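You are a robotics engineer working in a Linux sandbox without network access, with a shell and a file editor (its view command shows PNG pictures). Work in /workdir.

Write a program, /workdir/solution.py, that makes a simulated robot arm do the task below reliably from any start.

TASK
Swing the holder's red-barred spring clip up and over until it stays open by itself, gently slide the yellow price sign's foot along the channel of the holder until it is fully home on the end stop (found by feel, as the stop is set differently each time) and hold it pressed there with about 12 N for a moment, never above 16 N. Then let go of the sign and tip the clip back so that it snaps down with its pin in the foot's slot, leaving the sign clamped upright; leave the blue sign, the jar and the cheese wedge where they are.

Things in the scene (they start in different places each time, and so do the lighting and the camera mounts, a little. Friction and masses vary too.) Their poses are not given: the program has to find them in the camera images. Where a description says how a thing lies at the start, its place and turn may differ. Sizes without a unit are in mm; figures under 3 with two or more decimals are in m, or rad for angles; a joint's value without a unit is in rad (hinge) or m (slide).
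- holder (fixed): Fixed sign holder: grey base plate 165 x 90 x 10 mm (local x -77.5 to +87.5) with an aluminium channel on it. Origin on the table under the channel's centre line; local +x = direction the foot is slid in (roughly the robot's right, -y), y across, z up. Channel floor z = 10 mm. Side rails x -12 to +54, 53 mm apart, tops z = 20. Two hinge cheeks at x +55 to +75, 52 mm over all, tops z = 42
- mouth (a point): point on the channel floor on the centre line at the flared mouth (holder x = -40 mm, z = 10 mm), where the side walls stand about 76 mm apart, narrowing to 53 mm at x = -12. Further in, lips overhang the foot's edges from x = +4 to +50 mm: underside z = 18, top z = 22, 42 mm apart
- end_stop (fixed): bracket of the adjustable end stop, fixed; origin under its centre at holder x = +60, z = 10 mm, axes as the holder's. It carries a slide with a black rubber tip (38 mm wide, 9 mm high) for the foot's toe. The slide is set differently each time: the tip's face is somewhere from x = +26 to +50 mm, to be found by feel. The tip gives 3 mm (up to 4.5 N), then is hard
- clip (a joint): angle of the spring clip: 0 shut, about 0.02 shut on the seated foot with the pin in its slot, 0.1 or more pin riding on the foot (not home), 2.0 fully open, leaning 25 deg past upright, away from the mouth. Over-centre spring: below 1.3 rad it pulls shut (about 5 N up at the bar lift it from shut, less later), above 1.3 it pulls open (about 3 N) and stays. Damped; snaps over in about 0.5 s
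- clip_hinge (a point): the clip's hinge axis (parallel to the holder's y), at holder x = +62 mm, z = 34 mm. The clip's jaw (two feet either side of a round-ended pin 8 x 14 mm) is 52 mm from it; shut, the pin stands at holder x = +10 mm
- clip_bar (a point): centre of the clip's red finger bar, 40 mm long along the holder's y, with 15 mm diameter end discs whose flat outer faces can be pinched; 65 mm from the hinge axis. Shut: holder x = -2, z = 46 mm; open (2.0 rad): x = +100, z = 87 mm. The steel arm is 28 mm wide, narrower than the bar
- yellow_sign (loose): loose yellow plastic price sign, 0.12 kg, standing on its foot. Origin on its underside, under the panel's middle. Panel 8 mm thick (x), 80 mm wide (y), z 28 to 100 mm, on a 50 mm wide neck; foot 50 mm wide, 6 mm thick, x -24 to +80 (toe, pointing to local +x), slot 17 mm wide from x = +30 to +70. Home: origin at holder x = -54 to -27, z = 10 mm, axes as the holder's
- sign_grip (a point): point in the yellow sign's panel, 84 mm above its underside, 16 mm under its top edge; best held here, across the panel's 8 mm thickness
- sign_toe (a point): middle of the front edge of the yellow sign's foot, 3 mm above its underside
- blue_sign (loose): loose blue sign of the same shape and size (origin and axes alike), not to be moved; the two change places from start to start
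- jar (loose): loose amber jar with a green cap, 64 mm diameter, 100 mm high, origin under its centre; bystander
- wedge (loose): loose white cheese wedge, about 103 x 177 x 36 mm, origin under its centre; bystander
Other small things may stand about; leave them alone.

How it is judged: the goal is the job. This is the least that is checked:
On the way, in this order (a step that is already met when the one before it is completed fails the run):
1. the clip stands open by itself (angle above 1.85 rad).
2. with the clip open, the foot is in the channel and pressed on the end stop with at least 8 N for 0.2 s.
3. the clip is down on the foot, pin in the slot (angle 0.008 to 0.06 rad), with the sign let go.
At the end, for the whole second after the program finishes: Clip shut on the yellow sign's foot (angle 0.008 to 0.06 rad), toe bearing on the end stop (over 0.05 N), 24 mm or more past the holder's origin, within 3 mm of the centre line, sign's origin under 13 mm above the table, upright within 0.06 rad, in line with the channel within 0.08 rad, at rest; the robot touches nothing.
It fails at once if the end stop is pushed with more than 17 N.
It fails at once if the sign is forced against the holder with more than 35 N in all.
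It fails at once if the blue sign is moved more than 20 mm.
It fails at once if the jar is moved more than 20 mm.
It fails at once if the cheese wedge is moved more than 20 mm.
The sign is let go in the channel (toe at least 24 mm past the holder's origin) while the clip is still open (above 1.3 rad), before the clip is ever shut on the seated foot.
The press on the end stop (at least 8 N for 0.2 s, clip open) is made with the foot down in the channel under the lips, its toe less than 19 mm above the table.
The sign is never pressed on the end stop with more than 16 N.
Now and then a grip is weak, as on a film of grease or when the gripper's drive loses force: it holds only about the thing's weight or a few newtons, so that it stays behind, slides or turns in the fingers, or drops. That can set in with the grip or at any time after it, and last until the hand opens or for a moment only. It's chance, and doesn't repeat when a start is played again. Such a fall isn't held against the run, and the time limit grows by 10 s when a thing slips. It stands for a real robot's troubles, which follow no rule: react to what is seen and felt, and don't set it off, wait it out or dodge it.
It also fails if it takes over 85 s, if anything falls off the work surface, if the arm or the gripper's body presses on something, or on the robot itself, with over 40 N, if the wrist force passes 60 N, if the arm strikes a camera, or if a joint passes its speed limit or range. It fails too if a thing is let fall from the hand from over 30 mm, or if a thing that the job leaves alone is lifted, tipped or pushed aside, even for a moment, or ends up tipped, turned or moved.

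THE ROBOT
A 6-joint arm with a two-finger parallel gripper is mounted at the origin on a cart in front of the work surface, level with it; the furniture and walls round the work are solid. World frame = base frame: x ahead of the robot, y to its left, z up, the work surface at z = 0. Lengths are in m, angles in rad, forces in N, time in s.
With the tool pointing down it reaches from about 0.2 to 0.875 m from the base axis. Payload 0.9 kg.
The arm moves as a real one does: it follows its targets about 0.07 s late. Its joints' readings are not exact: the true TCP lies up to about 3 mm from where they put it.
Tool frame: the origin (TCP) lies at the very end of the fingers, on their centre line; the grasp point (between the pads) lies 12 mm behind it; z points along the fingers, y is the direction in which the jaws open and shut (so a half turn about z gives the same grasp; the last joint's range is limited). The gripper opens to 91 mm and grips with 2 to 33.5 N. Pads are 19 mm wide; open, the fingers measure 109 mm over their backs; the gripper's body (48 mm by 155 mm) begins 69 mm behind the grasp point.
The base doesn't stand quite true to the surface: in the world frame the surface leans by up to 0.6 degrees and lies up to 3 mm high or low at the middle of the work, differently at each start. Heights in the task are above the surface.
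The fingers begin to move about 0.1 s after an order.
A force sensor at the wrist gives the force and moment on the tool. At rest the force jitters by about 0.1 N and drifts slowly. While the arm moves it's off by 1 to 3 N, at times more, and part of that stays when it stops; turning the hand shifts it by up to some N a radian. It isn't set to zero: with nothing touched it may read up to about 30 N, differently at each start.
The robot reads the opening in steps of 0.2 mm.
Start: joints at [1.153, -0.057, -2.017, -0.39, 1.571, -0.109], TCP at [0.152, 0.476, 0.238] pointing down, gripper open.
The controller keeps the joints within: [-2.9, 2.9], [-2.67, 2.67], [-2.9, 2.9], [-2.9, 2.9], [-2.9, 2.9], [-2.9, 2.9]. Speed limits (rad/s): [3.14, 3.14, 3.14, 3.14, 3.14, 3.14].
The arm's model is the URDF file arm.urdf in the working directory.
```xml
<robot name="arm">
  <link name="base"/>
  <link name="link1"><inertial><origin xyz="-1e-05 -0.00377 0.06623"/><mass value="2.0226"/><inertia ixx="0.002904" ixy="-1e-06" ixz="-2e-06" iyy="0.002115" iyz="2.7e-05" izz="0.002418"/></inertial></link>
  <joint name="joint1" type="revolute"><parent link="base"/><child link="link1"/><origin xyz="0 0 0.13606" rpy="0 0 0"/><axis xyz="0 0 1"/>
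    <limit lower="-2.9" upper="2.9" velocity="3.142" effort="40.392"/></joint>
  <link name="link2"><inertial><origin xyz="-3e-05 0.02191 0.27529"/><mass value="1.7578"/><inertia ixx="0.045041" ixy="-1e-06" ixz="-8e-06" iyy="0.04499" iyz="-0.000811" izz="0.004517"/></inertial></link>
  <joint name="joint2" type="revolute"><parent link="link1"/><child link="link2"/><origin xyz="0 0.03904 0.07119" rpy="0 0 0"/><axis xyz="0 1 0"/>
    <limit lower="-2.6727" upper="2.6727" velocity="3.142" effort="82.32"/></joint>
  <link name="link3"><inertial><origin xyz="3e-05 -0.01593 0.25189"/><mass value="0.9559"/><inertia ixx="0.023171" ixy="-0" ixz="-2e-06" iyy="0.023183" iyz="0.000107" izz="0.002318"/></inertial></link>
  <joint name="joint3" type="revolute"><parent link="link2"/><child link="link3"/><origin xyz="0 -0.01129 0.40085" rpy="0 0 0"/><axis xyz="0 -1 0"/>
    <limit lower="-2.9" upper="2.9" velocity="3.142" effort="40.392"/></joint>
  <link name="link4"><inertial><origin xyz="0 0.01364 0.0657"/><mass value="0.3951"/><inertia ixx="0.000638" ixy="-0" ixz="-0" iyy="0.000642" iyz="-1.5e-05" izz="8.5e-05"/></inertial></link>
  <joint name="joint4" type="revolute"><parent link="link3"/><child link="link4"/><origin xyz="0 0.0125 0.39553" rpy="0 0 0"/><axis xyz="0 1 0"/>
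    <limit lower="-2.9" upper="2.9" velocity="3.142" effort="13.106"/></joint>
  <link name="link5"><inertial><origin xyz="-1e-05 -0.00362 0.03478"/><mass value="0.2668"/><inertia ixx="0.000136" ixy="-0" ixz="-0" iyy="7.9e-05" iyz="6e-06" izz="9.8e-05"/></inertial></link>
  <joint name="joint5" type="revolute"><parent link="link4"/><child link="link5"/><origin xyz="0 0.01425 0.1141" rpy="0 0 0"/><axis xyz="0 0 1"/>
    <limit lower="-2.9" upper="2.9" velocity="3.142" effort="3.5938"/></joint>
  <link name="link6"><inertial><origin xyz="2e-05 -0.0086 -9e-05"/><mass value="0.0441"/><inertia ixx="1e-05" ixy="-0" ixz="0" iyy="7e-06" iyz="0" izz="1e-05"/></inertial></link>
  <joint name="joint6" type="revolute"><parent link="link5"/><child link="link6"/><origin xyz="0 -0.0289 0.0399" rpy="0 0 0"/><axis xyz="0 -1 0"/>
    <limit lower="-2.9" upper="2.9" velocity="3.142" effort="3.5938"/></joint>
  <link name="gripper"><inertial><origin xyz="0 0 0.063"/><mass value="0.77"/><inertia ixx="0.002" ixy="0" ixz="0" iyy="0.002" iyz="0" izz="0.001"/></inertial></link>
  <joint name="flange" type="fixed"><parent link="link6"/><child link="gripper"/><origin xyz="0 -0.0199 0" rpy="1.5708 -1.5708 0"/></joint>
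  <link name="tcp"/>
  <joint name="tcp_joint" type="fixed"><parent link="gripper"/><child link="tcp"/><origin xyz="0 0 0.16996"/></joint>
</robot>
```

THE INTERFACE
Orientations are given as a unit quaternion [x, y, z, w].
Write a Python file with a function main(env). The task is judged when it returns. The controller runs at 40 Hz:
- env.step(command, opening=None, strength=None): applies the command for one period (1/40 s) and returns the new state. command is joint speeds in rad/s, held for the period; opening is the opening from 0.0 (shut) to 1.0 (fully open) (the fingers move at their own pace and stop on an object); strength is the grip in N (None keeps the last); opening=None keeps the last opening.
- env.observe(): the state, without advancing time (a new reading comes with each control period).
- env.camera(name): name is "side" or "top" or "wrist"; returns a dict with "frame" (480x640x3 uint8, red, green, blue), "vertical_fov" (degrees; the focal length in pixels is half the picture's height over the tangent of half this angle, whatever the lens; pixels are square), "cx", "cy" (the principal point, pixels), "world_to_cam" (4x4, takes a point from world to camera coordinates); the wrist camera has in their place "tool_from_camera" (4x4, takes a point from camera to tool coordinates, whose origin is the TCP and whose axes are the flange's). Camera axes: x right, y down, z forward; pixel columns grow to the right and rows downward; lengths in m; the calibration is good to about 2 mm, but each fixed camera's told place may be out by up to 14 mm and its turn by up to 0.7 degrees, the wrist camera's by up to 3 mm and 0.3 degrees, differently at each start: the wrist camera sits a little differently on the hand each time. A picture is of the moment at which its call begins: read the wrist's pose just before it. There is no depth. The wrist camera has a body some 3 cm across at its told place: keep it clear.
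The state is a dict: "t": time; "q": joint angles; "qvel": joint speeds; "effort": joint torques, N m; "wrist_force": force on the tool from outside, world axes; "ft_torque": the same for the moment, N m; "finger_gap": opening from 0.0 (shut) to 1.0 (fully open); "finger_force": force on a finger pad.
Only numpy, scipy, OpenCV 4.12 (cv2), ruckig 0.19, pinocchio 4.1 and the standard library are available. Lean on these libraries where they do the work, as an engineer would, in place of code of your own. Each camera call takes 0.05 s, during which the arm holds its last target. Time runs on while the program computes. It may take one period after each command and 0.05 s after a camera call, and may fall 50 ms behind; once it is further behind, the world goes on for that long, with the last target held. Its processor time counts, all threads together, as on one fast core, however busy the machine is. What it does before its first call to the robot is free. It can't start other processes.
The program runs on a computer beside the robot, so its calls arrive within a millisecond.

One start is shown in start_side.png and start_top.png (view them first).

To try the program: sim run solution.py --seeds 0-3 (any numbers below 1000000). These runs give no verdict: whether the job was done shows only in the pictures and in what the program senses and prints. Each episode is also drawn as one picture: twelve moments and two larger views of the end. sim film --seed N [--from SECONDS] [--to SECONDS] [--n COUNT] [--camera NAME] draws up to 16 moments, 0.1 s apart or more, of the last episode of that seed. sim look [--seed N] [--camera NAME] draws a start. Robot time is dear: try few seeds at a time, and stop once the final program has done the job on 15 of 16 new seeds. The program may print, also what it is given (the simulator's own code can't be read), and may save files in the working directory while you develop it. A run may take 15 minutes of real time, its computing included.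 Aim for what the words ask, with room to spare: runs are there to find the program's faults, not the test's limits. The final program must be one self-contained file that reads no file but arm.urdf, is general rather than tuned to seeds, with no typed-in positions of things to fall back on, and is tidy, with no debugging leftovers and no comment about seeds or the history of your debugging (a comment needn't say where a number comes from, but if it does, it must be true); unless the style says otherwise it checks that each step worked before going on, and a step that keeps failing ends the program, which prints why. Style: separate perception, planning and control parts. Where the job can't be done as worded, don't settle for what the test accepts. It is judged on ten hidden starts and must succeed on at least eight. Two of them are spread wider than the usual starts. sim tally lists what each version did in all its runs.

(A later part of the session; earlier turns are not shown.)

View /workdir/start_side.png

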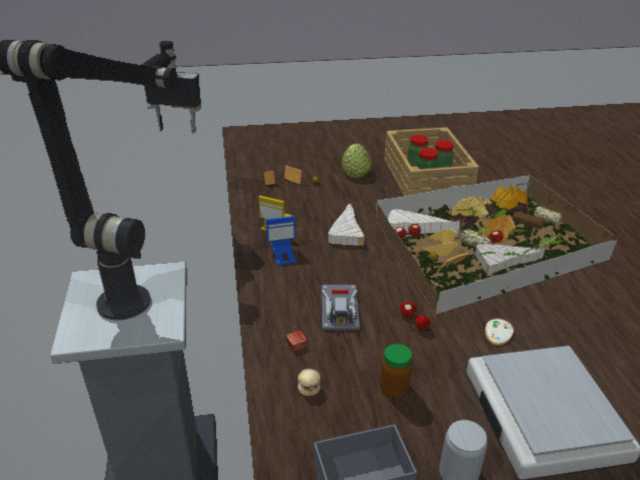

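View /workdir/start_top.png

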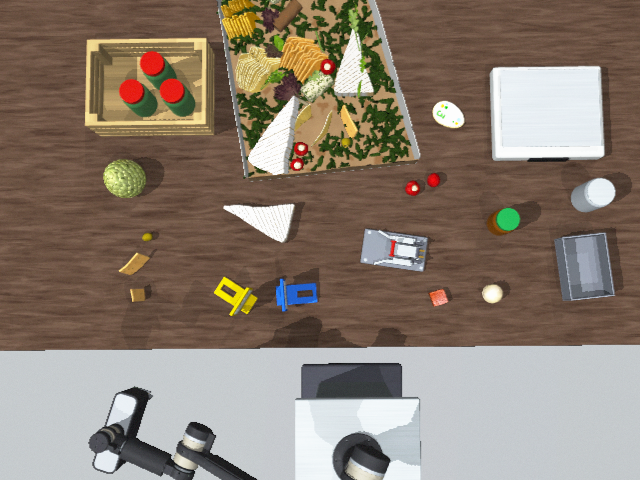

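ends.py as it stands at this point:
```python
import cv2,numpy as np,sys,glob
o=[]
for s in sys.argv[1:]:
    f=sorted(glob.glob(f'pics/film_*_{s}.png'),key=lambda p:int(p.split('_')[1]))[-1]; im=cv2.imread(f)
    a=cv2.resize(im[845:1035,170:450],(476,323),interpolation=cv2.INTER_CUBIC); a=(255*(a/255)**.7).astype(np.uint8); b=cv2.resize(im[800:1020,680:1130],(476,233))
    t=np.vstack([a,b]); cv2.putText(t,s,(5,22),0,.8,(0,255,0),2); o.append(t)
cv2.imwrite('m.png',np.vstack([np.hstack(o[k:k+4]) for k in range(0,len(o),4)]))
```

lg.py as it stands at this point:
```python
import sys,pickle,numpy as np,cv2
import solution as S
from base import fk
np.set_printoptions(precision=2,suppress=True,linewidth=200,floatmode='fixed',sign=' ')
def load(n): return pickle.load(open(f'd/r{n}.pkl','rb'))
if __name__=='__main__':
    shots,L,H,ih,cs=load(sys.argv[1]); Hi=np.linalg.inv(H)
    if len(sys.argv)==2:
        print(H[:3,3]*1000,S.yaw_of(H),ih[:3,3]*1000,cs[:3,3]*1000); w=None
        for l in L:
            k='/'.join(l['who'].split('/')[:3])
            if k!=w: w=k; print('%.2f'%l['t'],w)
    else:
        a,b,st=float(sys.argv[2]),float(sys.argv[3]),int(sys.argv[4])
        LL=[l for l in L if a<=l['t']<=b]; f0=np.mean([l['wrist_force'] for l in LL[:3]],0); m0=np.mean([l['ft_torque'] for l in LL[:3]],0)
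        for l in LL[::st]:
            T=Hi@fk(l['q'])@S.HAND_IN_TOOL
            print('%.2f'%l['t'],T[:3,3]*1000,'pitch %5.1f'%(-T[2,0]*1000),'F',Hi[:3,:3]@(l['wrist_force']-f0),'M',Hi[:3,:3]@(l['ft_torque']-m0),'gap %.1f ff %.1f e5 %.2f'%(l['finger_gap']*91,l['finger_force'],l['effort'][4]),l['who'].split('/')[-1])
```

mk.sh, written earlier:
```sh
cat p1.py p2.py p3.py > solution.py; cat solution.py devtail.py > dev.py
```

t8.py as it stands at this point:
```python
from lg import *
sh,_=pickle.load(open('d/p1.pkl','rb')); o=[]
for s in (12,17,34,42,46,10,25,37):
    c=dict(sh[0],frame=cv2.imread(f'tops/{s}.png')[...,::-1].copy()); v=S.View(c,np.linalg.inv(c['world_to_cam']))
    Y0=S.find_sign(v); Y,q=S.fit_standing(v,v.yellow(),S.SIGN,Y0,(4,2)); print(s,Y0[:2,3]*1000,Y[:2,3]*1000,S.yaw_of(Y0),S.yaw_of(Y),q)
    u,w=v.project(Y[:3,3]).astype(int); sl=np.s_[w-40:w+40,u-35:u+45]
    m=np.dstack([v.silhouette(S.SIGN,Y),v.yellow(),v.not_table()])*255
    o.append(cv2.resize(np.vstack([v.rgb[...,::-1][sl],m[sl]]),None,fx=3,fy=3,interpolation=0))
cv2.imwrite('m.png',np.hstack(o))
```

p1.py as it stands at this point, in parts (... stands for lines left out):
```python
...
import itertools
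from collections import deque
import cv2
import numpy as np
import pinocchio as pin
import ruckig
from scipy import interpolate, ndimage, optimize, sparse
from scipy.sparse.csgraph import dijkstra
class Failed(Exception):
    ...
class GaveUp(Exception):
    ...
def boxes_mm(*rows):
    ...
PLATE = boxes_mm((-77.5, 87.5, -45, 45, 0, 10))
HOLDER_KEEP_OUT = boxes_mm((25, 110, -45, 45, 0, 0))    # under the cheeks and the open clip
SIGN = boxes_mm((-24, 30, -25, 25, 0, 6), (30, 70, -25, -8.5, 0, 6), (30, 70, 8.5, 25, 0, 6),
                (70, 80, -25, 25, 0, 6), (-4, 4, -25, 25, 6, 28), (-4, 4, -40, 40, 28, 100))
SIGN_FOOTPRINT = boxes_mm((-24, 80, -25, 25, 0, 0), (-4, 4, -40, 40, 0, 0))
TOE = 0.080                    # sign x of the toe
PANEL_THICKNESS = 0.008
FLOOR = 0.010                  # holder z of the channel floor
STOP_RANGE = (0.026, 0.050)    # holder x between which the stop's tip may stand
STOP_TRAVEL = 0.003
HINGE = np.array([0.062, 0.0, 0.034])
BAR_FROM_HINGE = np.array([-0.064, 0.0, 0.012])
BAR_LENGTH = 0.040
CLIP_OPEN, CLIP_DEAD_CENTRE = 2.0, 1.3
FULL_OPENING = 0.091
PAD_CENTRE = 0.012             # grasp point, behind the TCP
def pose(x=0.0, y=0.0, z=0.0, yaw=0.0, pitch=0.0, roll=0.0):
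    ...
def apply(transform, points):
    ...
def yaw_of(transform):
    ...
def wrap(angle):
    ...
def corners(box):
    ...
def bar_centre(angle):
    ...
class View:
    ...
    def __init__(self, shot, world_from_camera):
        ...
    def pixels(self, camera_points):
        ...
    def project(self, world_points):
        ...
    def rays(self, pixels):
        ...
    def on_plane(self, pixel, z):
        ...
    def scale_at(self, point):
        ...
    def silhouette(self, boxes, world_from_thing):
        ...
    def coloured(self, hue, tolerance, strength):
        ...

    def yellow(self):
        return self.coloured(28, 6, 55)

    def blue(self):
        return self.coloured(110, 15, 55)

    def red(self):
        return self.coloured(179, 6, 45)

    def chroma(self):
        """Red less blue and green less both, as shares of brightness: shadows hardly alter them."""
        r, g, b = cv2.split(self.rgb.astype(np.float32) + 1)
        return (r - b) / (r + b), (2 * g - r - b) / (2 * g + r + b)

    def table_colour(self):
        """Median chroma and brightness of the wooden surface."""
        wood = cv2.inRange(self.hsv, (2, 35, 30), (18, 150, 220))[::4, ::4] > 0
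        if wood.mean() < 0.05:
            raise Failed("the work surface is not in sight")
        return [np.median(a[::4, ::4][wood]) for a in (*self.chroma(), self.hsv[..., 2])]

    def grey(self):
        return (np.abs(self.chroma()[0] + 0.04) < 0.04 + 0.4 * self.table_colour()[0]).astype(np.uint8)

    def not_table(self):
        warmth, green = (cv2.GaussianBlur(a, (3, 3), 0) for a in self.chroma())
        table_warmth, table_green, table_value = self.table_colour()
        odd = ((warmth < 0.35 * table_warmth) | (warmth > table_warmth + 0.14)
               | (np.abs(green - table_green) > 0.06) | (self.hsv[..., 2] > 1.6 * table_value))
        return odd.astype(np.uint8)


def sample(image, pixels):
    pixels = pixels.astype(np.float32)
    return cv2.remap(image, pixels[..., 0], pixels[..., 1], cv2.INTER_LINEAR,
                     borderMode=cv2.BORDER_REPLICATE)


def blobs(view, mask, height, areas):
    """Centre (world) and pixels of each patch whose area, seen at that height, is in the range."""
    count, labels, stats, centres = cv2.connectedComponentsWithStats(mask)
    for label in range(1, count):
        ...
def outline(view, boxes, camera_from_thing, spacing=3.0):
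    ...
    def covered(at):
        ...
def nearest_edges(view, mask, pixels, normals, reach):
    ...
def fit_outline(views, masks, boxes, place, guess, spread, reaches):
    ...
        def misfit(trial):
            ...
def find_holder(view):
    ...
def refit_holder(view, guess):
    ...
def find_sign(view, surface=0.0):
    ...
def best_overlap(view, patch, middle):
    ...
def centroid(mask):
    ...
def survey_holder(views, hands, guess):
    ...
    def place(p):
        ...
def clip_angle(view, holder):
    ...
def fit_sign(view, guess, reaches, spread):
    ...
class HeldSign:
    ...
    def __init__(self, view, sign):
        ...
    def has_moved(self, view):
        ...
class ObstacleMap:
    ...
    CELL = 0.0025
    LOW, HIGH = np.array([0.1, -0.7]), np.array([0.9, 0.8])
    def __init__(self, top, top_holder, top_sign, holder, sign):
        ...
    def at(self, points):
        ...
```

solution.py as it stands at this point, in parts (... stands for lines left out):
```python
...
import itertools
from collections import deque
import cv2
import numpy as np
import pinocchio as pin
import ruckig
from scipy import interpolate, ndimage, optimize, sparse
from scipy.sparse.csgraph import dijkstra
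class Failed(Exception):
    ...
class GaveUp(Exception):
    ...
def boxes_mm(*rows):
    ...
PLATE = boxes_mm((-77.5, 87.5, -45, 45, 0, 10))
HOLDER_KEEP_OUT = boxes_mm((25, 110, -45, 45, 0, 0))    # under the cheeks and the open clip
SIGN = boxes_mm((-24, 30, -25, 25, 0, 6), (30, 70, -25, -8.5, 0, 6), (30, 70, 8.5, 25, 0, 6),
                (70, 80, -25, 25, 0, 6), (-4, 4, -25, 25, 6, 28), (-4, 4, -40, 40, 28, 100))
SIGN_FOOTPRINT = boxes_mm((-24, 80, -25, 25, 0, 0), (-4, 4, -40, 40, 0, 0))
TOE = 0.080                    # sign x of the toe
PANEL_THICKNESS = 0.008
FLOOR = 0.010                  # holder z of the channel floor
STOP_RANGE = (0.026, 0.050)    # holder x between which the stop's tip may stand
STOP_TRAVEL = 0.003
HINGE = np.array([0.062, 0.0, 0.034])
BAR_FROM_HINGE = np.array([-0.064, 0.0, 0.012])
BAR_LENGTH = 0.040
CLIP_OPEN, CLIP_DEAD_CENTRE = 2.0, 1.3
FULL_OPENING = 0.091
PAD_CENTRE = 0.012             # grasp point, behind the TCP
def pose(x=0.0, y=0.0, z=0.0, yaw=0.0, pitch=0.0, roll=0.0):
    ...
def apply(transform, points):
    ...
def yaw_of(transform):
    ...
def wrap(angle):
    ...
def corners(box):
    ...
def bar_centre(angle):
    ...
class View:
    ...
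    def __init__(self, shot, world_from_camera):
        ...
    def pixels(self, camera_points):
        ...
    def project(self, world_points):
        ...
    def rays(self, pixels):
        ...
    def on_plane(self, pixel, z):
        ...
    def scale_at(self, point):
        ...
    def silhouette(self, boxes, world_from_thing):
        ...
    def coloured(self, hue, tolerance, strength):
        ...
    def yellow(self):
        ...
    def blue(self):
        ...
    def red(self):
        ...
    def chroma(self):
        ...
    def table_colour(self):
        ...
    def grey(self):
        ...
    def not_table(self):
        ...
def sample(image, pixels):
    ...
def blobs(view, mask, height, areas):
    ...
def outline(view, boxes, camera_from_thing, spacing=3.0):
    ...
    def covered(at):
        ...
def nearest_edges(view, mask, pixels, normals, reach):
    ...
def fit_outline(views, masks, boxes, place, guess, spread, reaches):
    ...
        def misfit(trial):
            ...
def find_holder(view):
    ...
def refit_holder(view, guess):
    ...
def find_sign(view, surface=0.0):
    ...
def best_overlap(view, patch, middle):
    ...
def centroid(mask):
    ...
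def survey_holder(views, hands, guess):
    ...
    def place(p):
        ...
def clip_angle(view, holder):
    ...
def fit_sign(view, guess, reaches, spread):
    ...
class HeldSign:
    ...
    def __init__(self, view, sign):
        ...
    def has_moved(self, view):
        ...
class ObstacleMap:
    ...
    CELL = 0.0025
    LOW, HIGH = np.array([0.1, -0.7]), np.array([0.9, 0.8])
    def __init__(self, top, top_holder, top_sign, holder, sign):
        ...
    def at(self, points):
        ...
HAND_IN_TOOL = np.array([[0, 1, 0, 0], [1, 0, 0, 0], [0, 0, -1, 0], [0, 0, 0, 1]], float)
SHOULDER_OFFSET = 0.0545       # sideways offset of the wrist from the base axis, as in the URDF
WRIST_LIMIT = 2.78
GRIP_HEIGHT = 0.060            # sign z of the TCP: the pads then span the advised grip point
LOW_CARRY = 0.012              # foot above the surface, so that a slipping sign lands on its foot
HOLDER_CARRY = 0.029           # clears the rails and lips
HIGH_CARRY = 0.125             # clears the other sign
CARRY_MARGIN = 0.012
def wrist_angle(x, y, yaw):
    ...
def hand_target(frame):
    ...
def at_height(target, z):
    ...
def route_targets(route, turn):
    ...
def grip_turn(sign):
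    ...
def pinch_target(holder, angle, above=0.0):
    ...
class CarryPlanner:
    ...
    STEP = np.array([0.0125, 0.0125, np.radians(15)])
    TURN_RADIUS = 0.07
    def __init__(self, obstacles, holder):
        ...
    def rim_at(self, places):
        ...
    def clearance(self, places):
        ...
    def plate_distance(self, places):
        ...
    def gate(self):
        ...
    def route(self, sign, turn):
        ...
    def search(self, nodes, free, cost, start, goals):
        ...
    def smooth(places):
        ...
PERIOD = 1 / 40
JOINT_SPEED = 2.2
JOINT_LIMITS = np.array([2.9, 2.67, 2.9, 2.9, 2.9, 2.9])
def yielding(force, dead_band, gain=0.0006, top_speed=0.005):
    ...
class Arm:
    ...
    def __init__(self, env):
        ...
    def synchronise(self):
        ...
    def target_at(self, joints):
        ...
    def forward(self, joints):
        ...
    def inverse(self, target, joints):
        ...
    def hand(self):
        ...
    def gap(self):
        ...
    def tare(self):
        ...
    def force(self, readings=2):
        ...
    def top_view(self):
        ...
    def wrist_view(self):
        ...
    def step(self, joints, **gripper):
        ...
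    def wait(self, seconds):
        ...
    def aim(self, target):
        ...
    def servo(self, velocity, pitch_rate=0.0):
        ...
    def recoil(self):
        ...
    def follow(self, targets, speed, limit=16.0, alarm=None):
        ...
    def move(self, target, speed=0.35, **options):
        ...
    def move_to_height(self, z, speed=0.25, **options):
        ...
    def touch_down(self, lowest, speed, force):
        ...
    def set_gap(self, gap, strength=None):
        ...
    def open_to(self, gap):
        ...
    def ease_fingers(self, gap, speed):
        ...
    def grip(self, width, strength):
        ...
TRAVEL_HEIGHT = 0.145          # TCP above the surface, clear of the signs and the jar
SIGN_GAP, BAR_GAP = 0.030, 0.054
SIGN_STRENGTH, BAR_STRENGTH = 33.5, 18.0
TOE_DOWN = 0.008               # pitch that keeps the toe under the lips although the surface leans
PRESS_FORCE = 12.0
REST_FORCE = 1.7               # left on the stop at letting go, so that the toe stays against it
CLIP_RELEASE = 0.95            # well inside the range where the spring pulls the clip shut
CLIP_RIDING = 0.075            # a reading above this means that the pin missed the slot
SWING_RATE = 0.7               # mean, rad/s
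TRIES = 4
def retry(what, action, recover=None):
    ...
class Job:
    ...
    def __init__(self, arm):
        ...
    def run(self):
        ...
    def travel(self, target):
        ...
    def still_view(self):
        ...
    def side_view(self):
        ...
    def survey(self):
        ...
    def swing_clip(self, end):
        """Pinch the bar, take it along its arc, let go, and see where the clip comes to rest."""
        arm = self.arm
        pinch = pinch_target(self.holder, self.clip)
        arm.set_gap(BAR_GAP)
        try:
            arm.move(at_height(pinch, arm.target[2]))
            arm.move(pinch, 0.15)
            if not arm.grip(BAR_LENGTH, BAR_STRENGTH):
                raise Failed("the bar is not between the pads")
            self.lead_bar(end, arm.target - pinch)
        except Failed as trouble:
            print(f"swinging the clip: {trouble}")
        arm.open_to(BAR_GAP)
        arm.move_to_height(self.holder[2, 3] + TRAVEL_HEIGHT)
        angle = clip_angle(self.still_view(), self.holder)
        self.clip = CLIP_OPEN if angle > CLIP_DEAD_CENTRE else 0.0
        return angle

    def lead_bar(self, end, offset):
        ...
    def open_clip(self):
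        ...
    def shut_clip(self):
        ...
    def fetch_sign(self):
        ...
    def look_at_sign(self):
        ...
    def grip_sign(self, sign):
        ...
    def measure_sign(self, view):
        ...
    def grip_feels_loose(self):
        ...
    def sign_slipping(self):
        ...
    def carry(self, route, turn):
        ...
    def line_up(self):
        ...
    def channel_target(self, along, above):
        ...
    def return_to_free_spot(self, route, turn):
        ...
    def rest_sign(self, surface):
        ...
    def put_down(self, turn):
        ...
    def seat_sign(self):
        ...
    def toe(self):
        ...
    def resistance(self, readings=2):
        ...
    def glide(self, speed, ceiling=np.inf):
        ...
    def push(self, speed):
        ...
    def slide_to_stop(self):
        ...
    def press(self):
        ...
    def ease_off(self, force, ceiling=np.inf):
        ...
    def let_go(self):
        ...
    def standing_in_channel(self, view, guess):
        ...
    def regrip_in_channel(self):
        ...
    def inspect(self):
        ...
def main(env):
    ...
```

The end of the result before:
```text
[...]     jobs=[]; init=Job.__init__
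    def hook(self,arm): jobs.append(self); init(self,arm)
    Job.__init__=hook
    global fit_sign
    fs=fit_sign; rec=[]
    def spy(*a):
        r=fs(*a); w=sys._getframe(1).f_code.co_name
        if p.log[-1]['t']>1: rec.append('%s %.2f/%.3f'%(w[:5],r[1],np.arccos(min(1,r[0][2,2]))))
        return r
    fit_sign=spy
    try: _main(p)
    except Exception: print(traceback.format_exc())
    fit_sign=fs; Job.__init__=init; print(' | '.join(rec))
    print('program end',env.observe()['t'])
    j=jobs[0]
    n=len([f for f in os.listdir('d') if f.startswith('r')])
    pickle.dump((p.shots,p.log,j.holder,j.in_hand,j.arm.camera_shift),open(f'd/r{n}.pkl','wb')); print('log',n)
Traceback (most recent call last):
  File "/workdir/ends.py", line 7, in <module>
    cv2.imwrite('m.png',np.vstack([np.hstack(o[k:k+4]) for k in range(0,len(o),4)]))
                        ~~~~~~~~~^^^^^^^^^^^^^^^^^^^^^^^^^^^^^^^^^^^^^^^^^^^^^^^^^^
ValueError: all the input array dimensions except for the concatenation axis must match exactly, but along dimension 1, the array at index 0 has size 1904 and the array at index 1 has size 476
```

```bash
cd /workdir && python3 ends.py 2000 2026 2061 2049 2012 2012 2012 2012; sim run dev.py --seeds 2026
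```

View /workdir/m.png

```text
seed 2026: ran (44.17 s, 0.39 s of it while the program computed)
  peaks (forces smoothed over 0.04 s; joint_speed as a share of its limit): {'wrist_N': 16.44, 'joint_speed': 0.71}
  printed:
    stopped: the clip's bar is not in sight
    find_ 0.97/0.002 | measu 0.73/0.012 | measu 0.73/0.010 | measu 0.60/0.019 | stand 0.61/0.008
    program end 42.8667
    log 14
seed 2026 drawn, picture: /workdir/pics/film_44_2026.png
1 run
```

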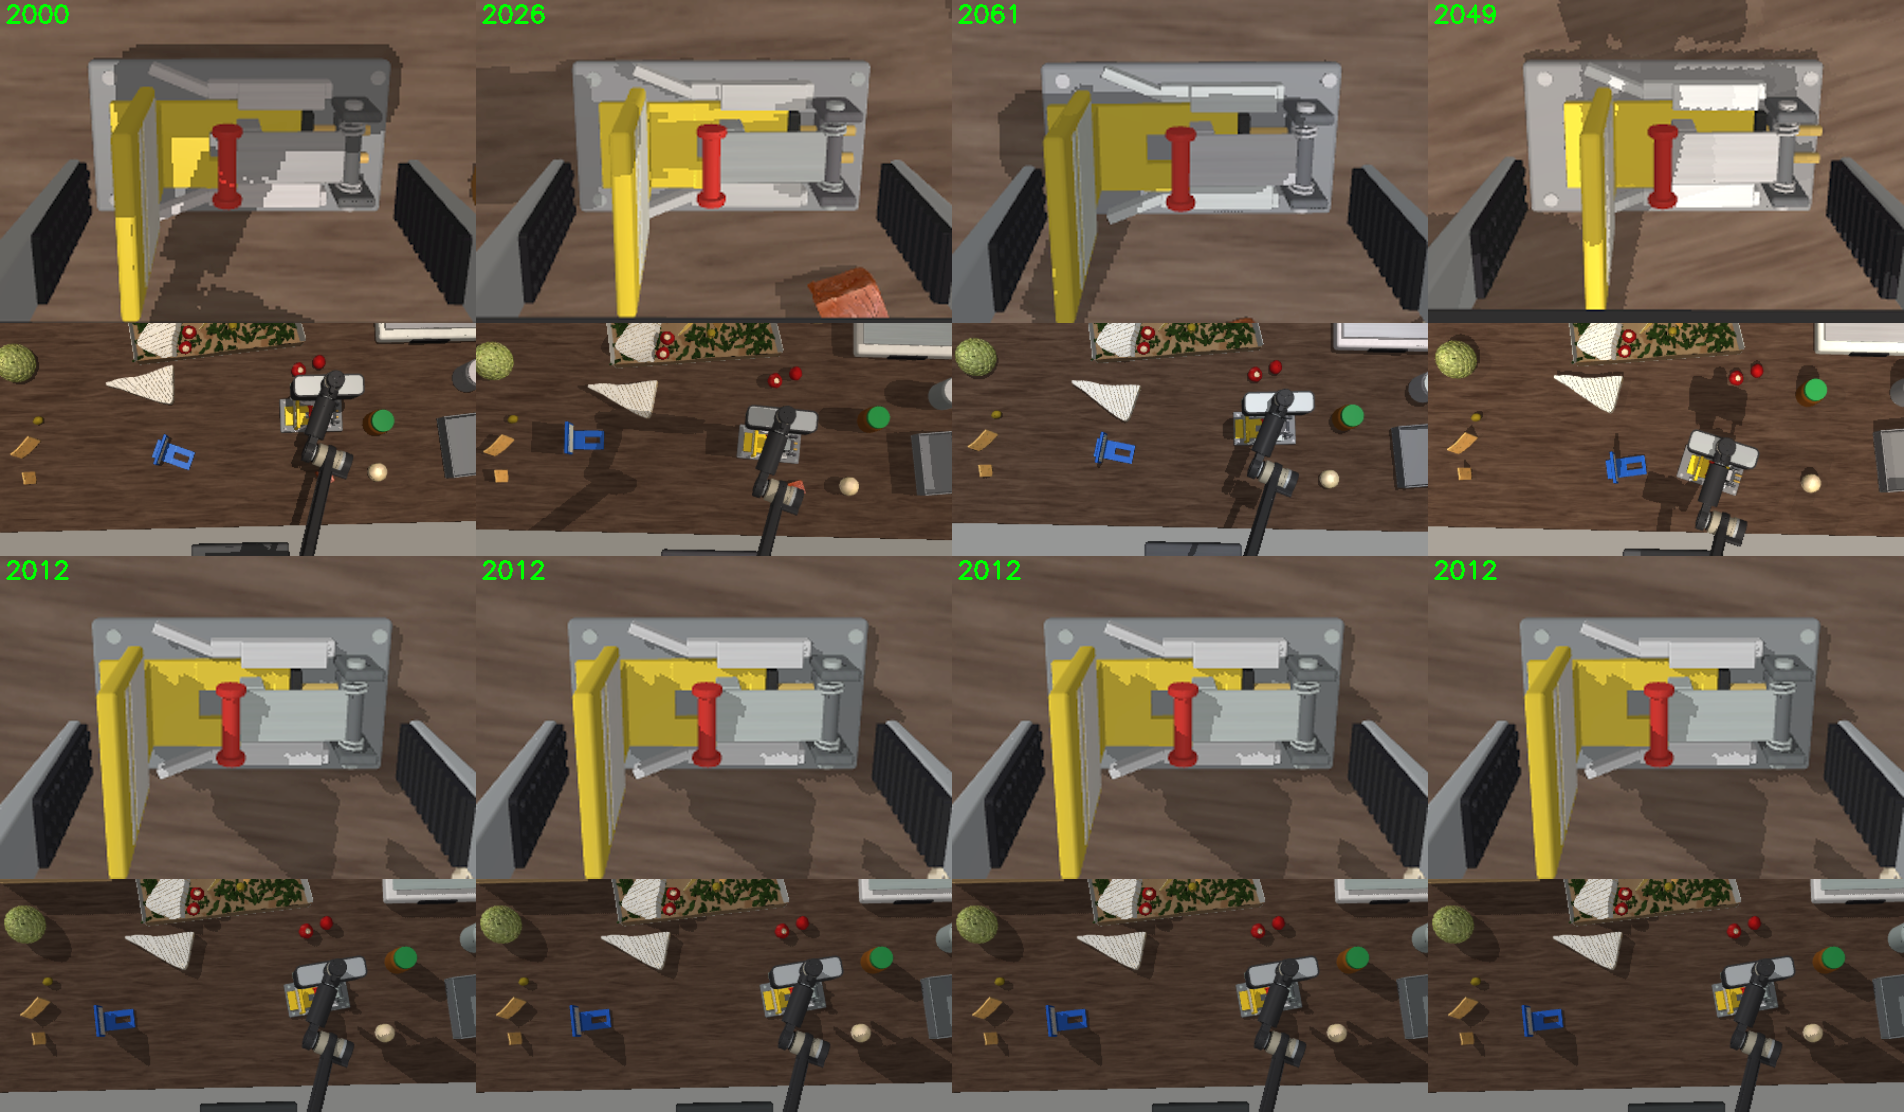

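```bash
cd /workdir && cat > t13.py <<'E'
from lg import *
shots,L,H,ih,cs=load(14); hand=lambda c:fk(c['q'])@S.HAND_IN_TOOL
def view(c): return S.View(c,hand(c)@cs@S.HAND_IN_TOOL@c['tool_from_camera'])
sel=[shots[1],[s for s in shots if 'open_clip' in s['who']][-1],[s for s in shots if 'shut_clip' in s['who']][-1],shots[-1]]
rows=[]
for c in sel:
    v=view(c); f=v.rgb.astype(int); red=f[...,0]-np.maximum(f[...,1],f[...,2])
    rows.append(np.hstack([v.rgb[...,::-1],np.dstack([v.red()*255]*3),np.dstack([np.clip(red*2,0,255)]*3)]).astype(np.uint8))
    for a in (0,2.0):
        p=v.project(S.apply(H,S.bar_centre(a))).astype(int)
        if 0<p[0]<640 and 0<p[1]<480: print(c['who'],a,p,v.rgb[p[1],p[0]],v.hsv[p[1],p[0]])
cv2.imwrite('m.png',cv2.resize(np.vstack(rows),None,fx=.8,fy=.8))
E
python3 t13.py
```

View /workdir/m.png

```text
survey/side_view/still_view 0 [ 321  292] [ 247  124  117] [   2  134  247]
survey/side_view/still_view 2.0 [ 473  317] [ 189  188  183] [  25    8  189]
open_clip/swing_clip/still_view 0 [ 323  353] [ 163  162  161] [  15    3  163]
open_clip/swing_clip/still_view 2.0 [ 327  251] [ 247   98   90] [   2  162  247]
shut_clip/swing_clip/still_view 0 [ 323  287] [ 247  125  102] [   5  150  247]
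shut_clip/swing_clip/still_view 2.0 [ 327  155] [ 130  102   87] [  10   84  130]
inspect/side_view/still_view 0 [ 318  286] [ 247  138  104] [   7  148  247]
inspect/side_view/still_view 2.0 [ 471  310] [ 182  162  148] [  12   48  182]
```

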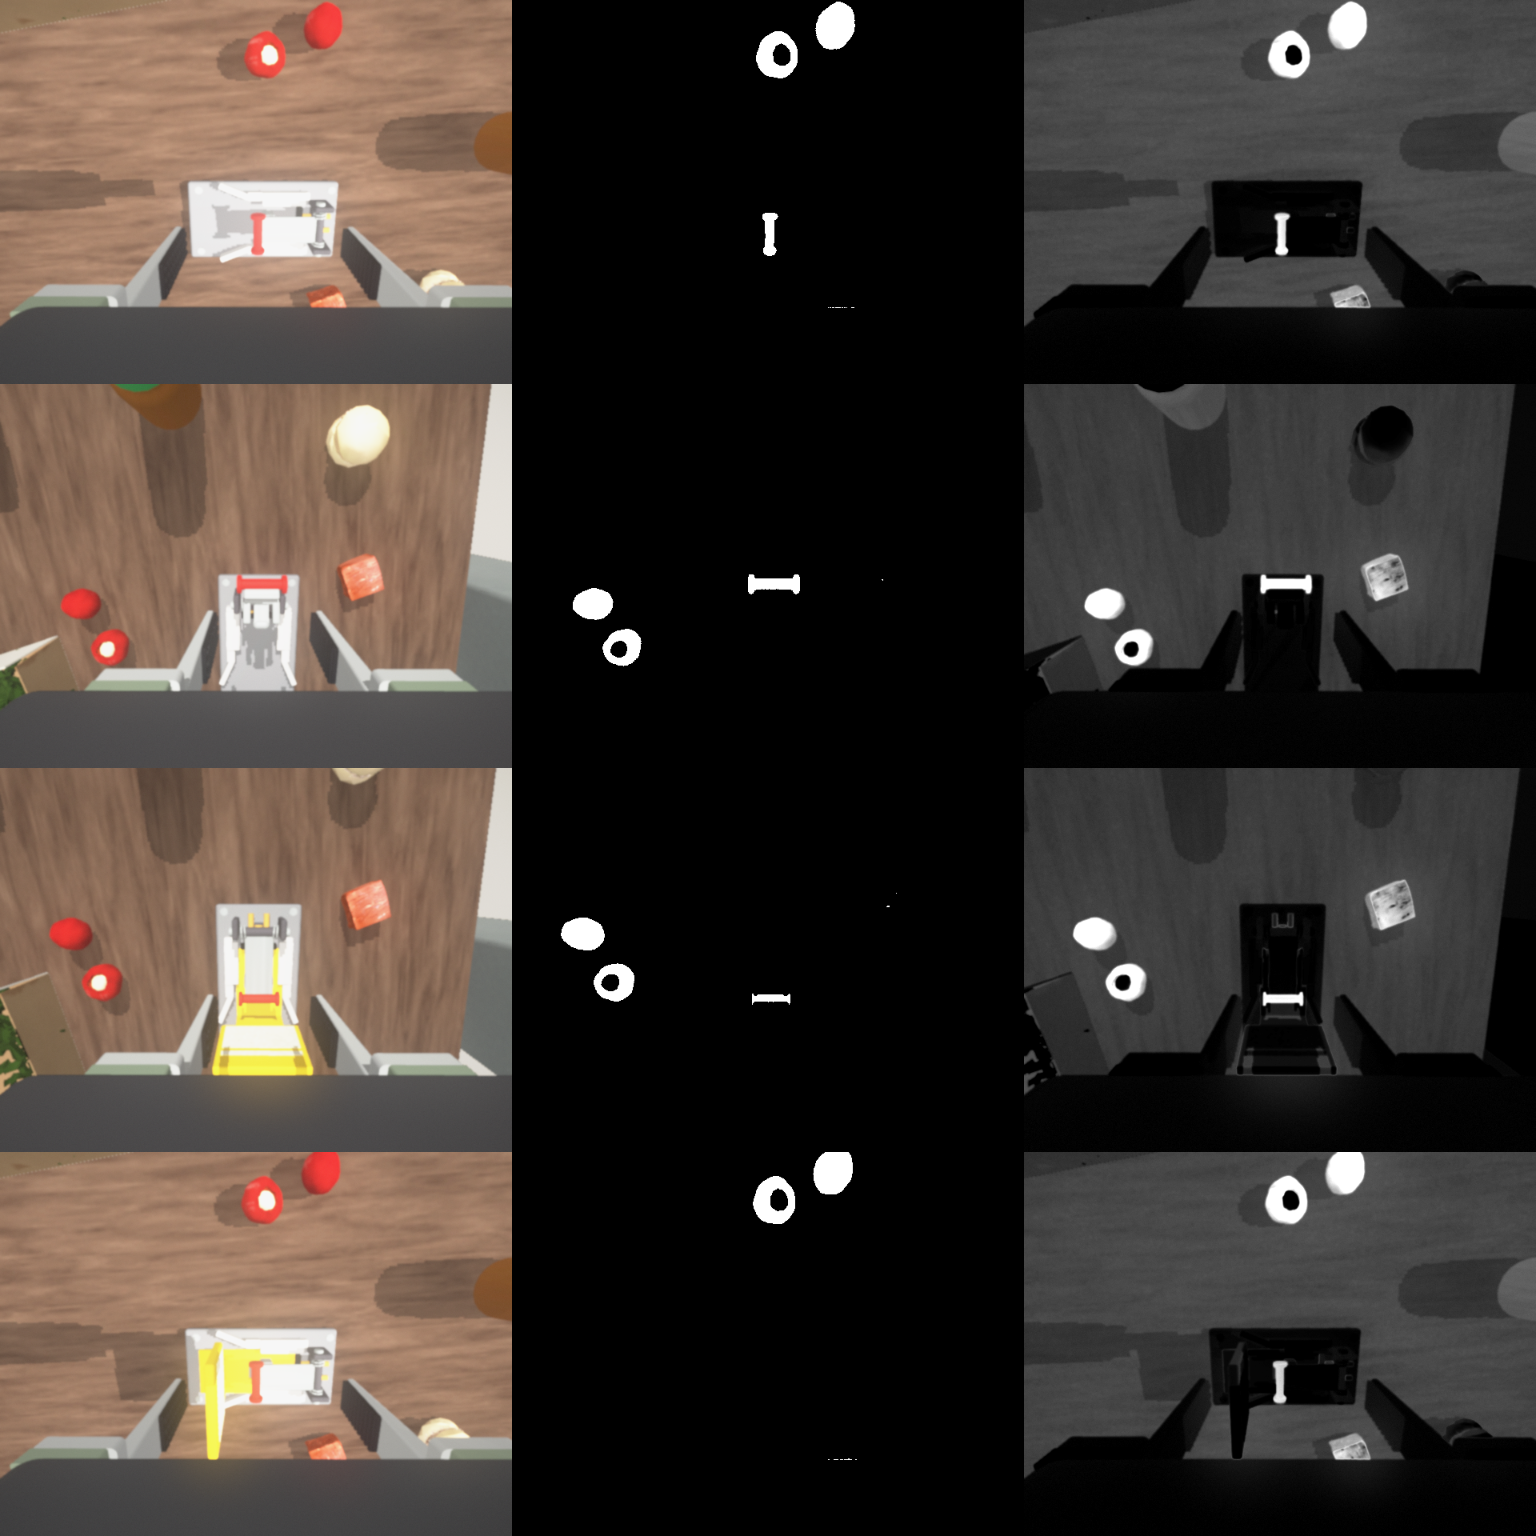

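```bash
cd /workdir && cat > t14.py <<'E'
from lg import *
def redness(v):
    r,g,b=cv2.split(v.rgb); return cv2.subtract(r,cv2.max(g,b))
def table(v):
    wood=cv2.inRange(v.hsv,(2,35,30),(18,150,220))>0; return np.percentile(redness(v)[wood],[50,99]).astype(int)
for n in range(3,15):
    shots,L,H,ih,cs=load(n); hand=lambda c:fk(c['q'])@S.HAND_IN_TOOL
    def view(c): return S.View(c,hand(c)@cs@S.HAND_IN_TOOL@c['tool_from_camera'])
    sel=[(shots[1],0)]
    if n!=13: sel+=[([s for s in shots if 'open_clip' in s['who']][-1],2.),([s for s in shots if 'shut_clip' in s['who']][-1],0),(shots[-1],0)]
    else: H=S.find_holder(view(shots[1]))
    o=[]
    for c,a in sel:
        v=view(c); p=np.rint(v.project(S.apply(H,[S.bar_centre(a)+[0,y,0] for y in np.linspace(-.015,.015,9)]))).astype(int)
        r=cv2.dilate(redness(v),np.ones((5,5)))[p[:,1],p[:,0]]; o.append((int(r.min()),*map(int,table(v))))
    print(n,o)
sh,_=pickle.load(open('d/p1.pkl','rb')); R=[]
for s in range(240):
    c=dict(sh[0],frame=cv2.imread(f'tops/{s}.png')[...,::-1].copy()); v=S.View(c,np.linalg.inv(c['world_to_cam'])); H=S.find_holder(v)
    p=np.rint(v.project(S.apply(H,[S.bar_centre(0)+[0,y,0] for y in np.linspace(-.015,.015,9)]))).astype(int)
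    R.append((cv2.dilate(redness(v),np.ones((5,5)))[p[:,1],p[:,0]].min(),*table(v)))
R=np.array(R,int); print(R.min(0),R.max(0),(R[:,0]-R[:,1]).min(),(R[:,2]-R[:,1]).max())
E
python3 t14.py
```

```text
3 [(170, 36, 41), (168, 31, 35), (184, 31, 35), (175, 35, 39)]
4 [(176, 33, 36), (170, 29, 32), (187, 29, 32), (174, 33, 36)]
5 [(122, 31, 38), (102, 25, 29), (109, 27, 30), (122, 31, 38)]
6 [(182, 40, 44), (149, 29, 32), (172, 29, 32), (180, 39, 43)]
7 [(158, 33, 36), (169, 37, 41), (162, 33, 37), (115, 24, 28)]
8 [(163, 39, 43), (159, 38, 42), (172, 39, 43), (160, 39, 42)]
9 [(168, 33, 39), (177, 31, 38), (178, 33, 40), (167, 33, 39)]
10 [(168, 33, 39), (176, 31, 38), (177, 33, 40), (170, 33, 39)]
11 [(178, 32, 35), (138, 28, 32), (177, 28, 31), (175, 31, 35)]
12 [(175, 36, 40), (155, 30, 34), (154, 30, 34), (178, 35, 39)]
13 [(103, 38, 50)]
14 [(124, 37, 43), (154, 31, 38), (130, 30, 37), (109, 35, 41)]
[ 137   21   30] [ 223   33   46] 112 21
```

```bash
cd /workdir && python3 - <<'E'
s=open('p1.py').read()
old=s[s.index("    def red(self):"):s.index("def sample(image, pixels):")]
new='''    def red(self):
        """Pixels clearly redder than the surface. Unlike hue, that survives the yellow sign's glare."""
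        r, g, b = cv2.split(self.rgb)
        redness = cv2.subtract(r, cv2.max(g, b))
        return (redness > self.of_table(redness) + 28).astype(np.uint8)

    def chroma(self):
        """Red less blue and green less both, as shares of brightness: shadows hardly alter them."""
        r, g, b = cv2.split(self.rgb.astype(np.float32) + 1)
        return (r - b) / (r + b), (2 * g - r - b) / (2 * g + r + b)

    def of_table(self, channel):
        """The channel's median over the wooden surface."""
        wood = cv2.inRange(self.hsv, (2, 35, 30), (18, 150, 220))[::4, ::4] > 0
        if wood.mean() < 0.05:
            raise Failed("the work surface is not in sight")
        return np.median(channel[::4, ::4][wood])

    def grey(self):
        warmth, _ = self.chroma()
        return (np.abs(warmth + 0.04) < 0.04 + 0.4 * self.of_table(warmth)).astype(np.uint8)

    def not_table(self):
        warmth, green = (cv2.GaussianBlur(a, (3, 3), 0) for a in self.chroma())
        value, table_warmth = self.hsv[..., 2], self.of_table(warmth)
        odd = ((warmth < 0.35 * table_warmth) | (warmth > table_warmth + 0.14)
               | (np.abs(green - self.of_table(green)) > 0.06) | (value > 1.6 * self.of_table(value)))
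        return odd.astype(np.uint8)


'''
open('p1.py','w').write(s.replace(old,new))
E
sh mk.sh; grep -n table_colour *.py | head; sed -i 's/range(3,14)/range(3,15)/' t12.py; python3 t12.py
```

```text
dev2.py:132:    def table_colour(self):
dev2.py:140:        return (np.abs(self.chroma()[0] + 0.04) < 0.04 + 0.5 * self.table_colour()[0]).astype(np.uint8)
dev2.py:144:        table_warmth, table_green, table_value = self.table_colour()
f1.py:136:    def table_colour(self):
f1.py:144:        return (np.abs(self.chroma()[0] + 0.04) < 0.04 + 0.5 * self.table_colour()[0]).astype(np.uint8)
f1.py:148:        table_warmth, table_green, table_value = self.table_colour()
f2.py:136:    def table_colour(self):
f2.py:144:        return (np.abs(self.chroma()[0] + 0.04) < 0.04 + 0.5 * self.table_colour()[0]).astype(np.uint8)
f2.py:148:        table_warmth, table_green, table_value = self.table_colour()
t1.py:29:            print(s,np.array(v.table_colour()),round(sh,2),pp(H),pp(Y))
haze 0
3 [-0.01 -0.02  0.11] open 2.02 shut 0.41 final 0.035 sign 0.83 z 4.5 held 0.96 [ 0.68  0.55  0.52  0.47]
4 [-0.01  0.01  0.35] open 1.97 shut 0.13 final 0.015 sign 0.88 z -2.9 held 0.89 [ 0.78  0.62  0.68  0.53]
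5 [-0.01  0.01 -0.03] open 2.01 shut 0.06 final 0.050 sign 0.94 z 0.9 held 0.94 [ 0.75  0.59  0.64  0.51]
6 [-0.06 -0.21  0.80] open 2.00 shut 0.06 final 0.050 sign 0.96 z 6.2 held 0.99 [ 0.72  0.56  0.57  0.46]
7 [ 0.05 -0.01  0.43] open 1.99 shut 0.08 final 0.020 sign 0.94 z 1.7 held 0.92 [ 0.77  0.63  0.69  0.54]
8 [-0.03 -0.05 -0.00] open 2.00 shut -0.01 final 0.030 sign 0.99 z 1.5 held 0.93 [ 0.78  0.62  0.64  0.51]
9 [ 0.03  0.01  0.14] open 1.98 shut 0.09 final 0.030 sign 0.86 z 1.8 held 0.97 [ 0.72  0.59  0.71  0.52]
10 [ 0.03  0.00  0.10] open 1.98 shut 0.10 final 0.030 sign 0.86 z 1.7 held 0.98 [ 0.72  0.64  0.69  0.54]
11 [-0.06 -0.04  0.22] open 1.98 shut 0.34 final 0.020 sign 0.91 z -0.1 held 0.97 [ 0.72  0.58  0.64  0.50]
12 [-0.03 -0.02  0.14] open 2.02 shut 0.03 final 0.025 sign 0.86 z 4.5 held 0.99 [ 0.70  0.56  0.58  0.44]
13 found 0.035000000000000114
14 [ 0.00  0.00 -0.00] open 2.02 shut 0.00 final 0.030 sign 0.97 z 2.2 held 0.96 [ 0.73  0.59  0.61  0.55]
haze 0.35
3 [ 0.08  0.05 -0.53] open 2.02 shut 0.37 final 0.020 sign 0.83 z 4.5 held 0.96 [ 0.69  0.56  0.52  0.46]
4 [ 0.04  0.05  0.15] open 1.97 shut 0.19 final 0.010 sign 0.88 z -3.0 held 0.89 [ 0.77  0.62  0.67  0.53]
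5 [-0.01  0.01 -0.29] open 2.01 shut 0.41 final 0.060 sign 0.94 z 0.8 held 0.93 [ 0.75  0.60  0.65  0.51]
6 [-0.02 -0.03 -0.64] open 2.01 shut 0.38 final 0.035 sign 0.95 z 6.3 held 1.00 [ 0.73  0.55  0.57  0.47]
7 [ 0.01 -0.01  0.22] open 1.99 shut 0.13 final 0.035 sign 0.94 z 0.9 held 0.96 [ 0.75  0.62  0.69  0.54]
8 [-0.01 -0.04  0.08] open 2.01 shut -0.01 final 0.030 sign 0.99 z 1.4 held 0.90 [ 0.78  0.63  0.64  0.49]
9 [ 0.03  0.01  0.10] open 1.98 shut 0.12 final 0.010 sign 0.85 z 1.5 held 0.98 [ 0.72  0.59  0.71  0.50]
10 [ 0.02  0.00  0.04] open 1.98 shut 0.12 final 0.025 sign 0.85 z 1.4 held 0.98 [ 0.71  0.63  0.69  0.51]
11 [-0.01 -0.02  0.16] open 1.98 shut 0.38 final 0.025 sign 0.90 z -0.1 held 0.95 [ 0.73  0.58  0.67  0.51]
12 [-0.02 -0.03 -0.08] open 2.01 shut 0.40 final 0.025 sign 0.86 z 4.5 held 0.98 [ 0.70  0.56  0.62  0.44]
13 found 0.06500000000000014
14 [ 0.00  0.01  0.02] open 2.02 shut 0.01 final 0.170 sign 0.97 z 2.0 held 0.95 [ 0.72  0.58  0.60  0.50]
haze 0.6
3 [ 0.05  0.04 -1.03] open 2.02 shut 0.40 final 0.025 sign 0.83 z 4.2 held 0.95 [ 0.70  0.55  0.52  0.45]
4 [ 0.14  0.15  0.22] open 1.97 shut 0.12 final 0.000 sign 0.88 z -3.1 held 0.88 [ 0.73  0.60  0.67  0.53]
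5 [-0.05 -0.03 -0.72] open 2.01 shut 0.41 final 0.040 sign 0.91 z 0.6 held 0.92 [ 0.74  0.59  0.68  0.51]
6 [-0.08 -0.08 -1.07] open 2.01 shut 0.06 final 0.000 sign 0.95 z 6.7 held 0.97 [ 0.72  0.56  0.57  0.45]
7 [ 0.01 -0.00 -0.04] open 1.99 shut 0.08 final 0.015 sign 0.94 z 0.5 held 0.93 [ 0.73  0.57  0.67  0.55]
8 [ 0.09  0.06  0.04] open 2.01 shut -0.01 final 0.025 sign 0.99 z 1.4 held 0.88 [ 0.76  0.63  0.64  0.48]
9 [ 0.02  0.02 -0.13] open 1.98 shut 0.12 final 0.030 sign 0.84 z 1.2 held 0.93 [ 0.66  0.58  0.68  0.48]
10 [ 0.01  0.02 -0.25] open 1.98 shut 0.12 final 0.030 sign 0.84 z 1.1 held 0.92 [ 0.68  0.62  0.68  0.48]
11 [-0.07  0.00 -0.97] open 1.98 shut 0.37 final 0.030 sign 0.89 z -0.5 held 0.95 [ 0.70  0.58  0.64  0.50]
12 [-0.04 -0.06 -0.33] open 2.01 shut 0.03 final 0.015 sign 0.85 z 5.1 held 0.96 [ 0.70  0.55  0.64  0.46]
13 FAIL the holder is not in sight
14 FAIL the holder is not in sight
top haze 0 240 0.8932038834951457 0.673469387755102 high 2
top haze 0.4 60 0.9 0.55 high 1
```

```bash
cd /workdir && python3 - <<'E'
s=open('p3.py').read()
old='''        angle = clip_angle(self.still_view(), self.holder)
        self.clip ='''
new='''        angle = retry("looking at the clip", lambda: clip_angle(self.still_view(), self.holder))
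        self.clip ='''
assert old in s
open('p3.py','w').write(s.replace(old,new))
E
sh mk.sh; md5sum solution.py; awk 'length>120' solution.py; sim run solution.py --seeds 2000; sim run solution.py --seeds 3000-3003; python3 ends.py 3000 3001 3002 3003
```

View /workdir/m.png

```text
5cf9b36fe62fc061d05869b51b1839d0  solution.py
seed 2000: ran (45.61 s, 0.38 s of it while the program computed)
  peaks (forces smoothed over 0.04 s; joint_speed as a share of its limit): {'wrist_N': 13.84, 'joint_speed': 0.71}
  printed:
    done: pressed with 11.6 N, toe at 39 mm, clip at 0.01 rad
seed 2000 drawn, picture: /workdir/pics/film_45_2000.png
1 run
seed 3000: ran (44.43 s, 0.62 s of it while the program computed)
  peaks (forces smoothed over 0.04 s; joint_speed as a share of its limit): {'wrist_N': 14.32, 'joint_speed': 0.71}
  printed:
    done: pressed with 12.1 N, toe at 45 mm, clip at 0.00 rad
seed 3001: ran (43.7 s, 0.6 s of it while the program computed)
  peaks (forces smoothed over 0.04 s; joint_speed as a share of its limit): {'wrist_N': 12.51, 'joint_speed': 0.71}
  printed:
    done: pressed with 11.6 N, toe at 48 mm, clip at 0.04 rad
seed 3002: ran (45.83 s, 0.88 s of it while the program computed)
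  peaks (forces smoothed over 0.04 s; joint_speed as a share of its limit): {'wrist_N': 12.11, 'joint_speed': 0.71}
  printed:
    done: pressed with 11.7 N, toe at 37 mm, clip at 0.02 rad
seed 3003: ran (42.7 s, 0.78 s of it while the program computed)
  peaks (forces smoothed over 0.04 s; joint_speed as a share of its limit): {'wrist_N': 15.73, 'joint_speed': 0.71}
  printed:
    done: pressed with 11.9 N, toe at 37 mm, clip at 0.02 rad
seed 3000 drawn, picture: /workdir/pics/film_49_3000.png
seed 3001 drawn, picture: /workdir/pics/film_49_3001.png
seed 3002 drawn, picture: /workdir/pics/film_49_3002.png
seed 3003 drawn, picture: /workdir/pics/film_49_3003.png
4 run
```

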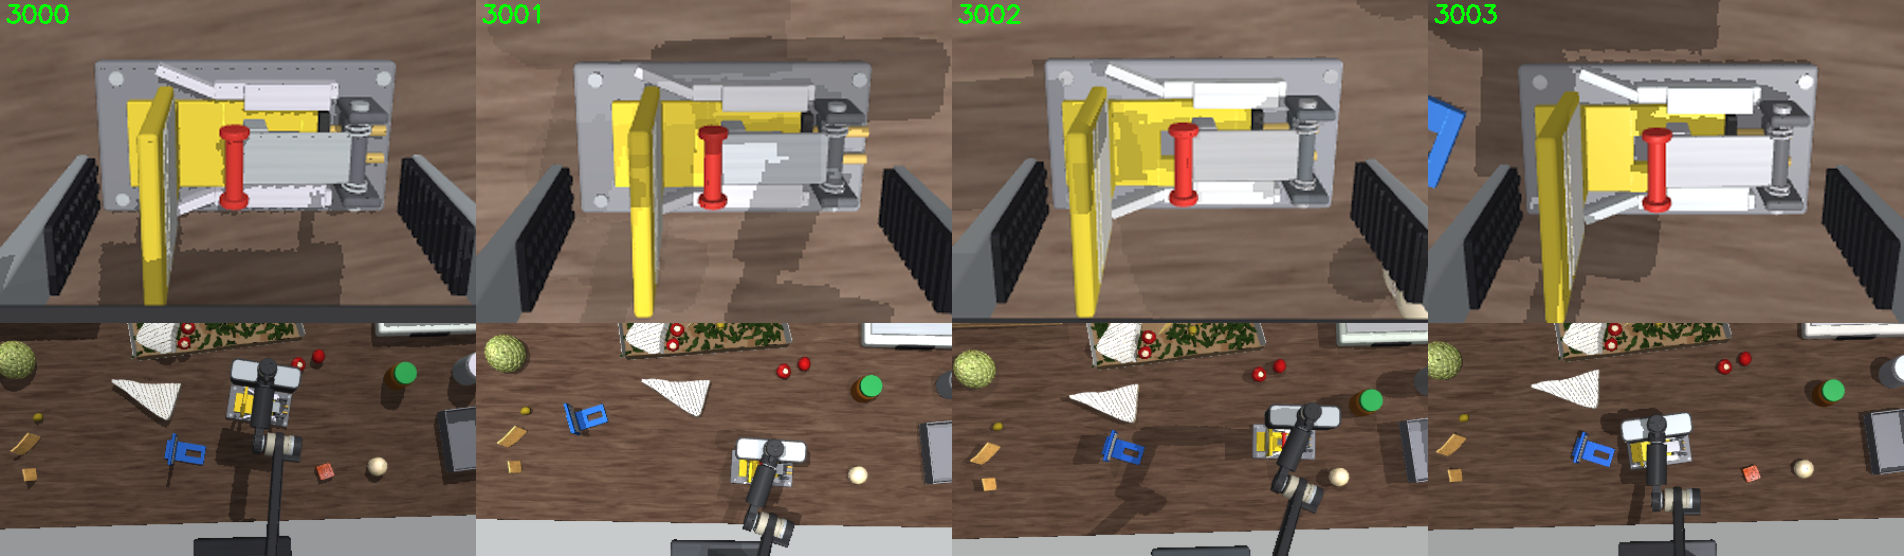

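```bash
cd /workdir && sim run solution.py --seeds 3004-3007
```

```text
seed 3004: ran (42.03 s, 0.51 s of it while the program computed)
  peaks (forces smoothed over 0.04 s; joint_speed as a share of its limit): {'wrist_N': 13.77, 'joint_speed': 0.71}
  printed:
    done: pressed with 11.6 N, toe at 33 mm, clip at 0.01 rad
seed 3005: ran (42.53 s, 1.23 s of it while the program computed)
  peaks (forces smoothed over 0.04 s; joint_speed as a share of its limit): {'wrist_N': 15.27, 'joint_speed': 0.71}
  printed:
    done: pressed with 12.2 N, toe at 48 mm, clip at 0.01 rad
seed 3006: ran (54.83 s, 0.58 s of it while the program computed)
  peaks (forces smoothed over 0.04 s; joint_speed as a share of its limit): {'wrist_N': 15.76, 'joint_speed': 0.71}
  printed:
    fetching the sign, try 1: the grip on the sign does not hold
    done: pressed with 11.8 N, toe at 31 mm, clip at 0.02 rad
seed 3007: ran (45.29 s, 0.64 s of it while the program computed)
  peaks (forces smoothed over 0.04 s; joint_speed as a share of its limit): {'wrist_N': 14.67, 'joint_speed': 0.71}
  printed:
    done: pressed with 11.7 N, toe at 49 mm, clip at 0.01 rad
seed 3004 drawn, picture: /workdir/pics/film_53_3004.png
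seed 3005 drawn, picture: /workdir/pics/film_53_3005.png
seed 3006 drawn, picture: /workdir/pics/film_53_3006.png
seed 3007 drawn, picture: /workdir/pics/film_53_3007.png
4 run
```

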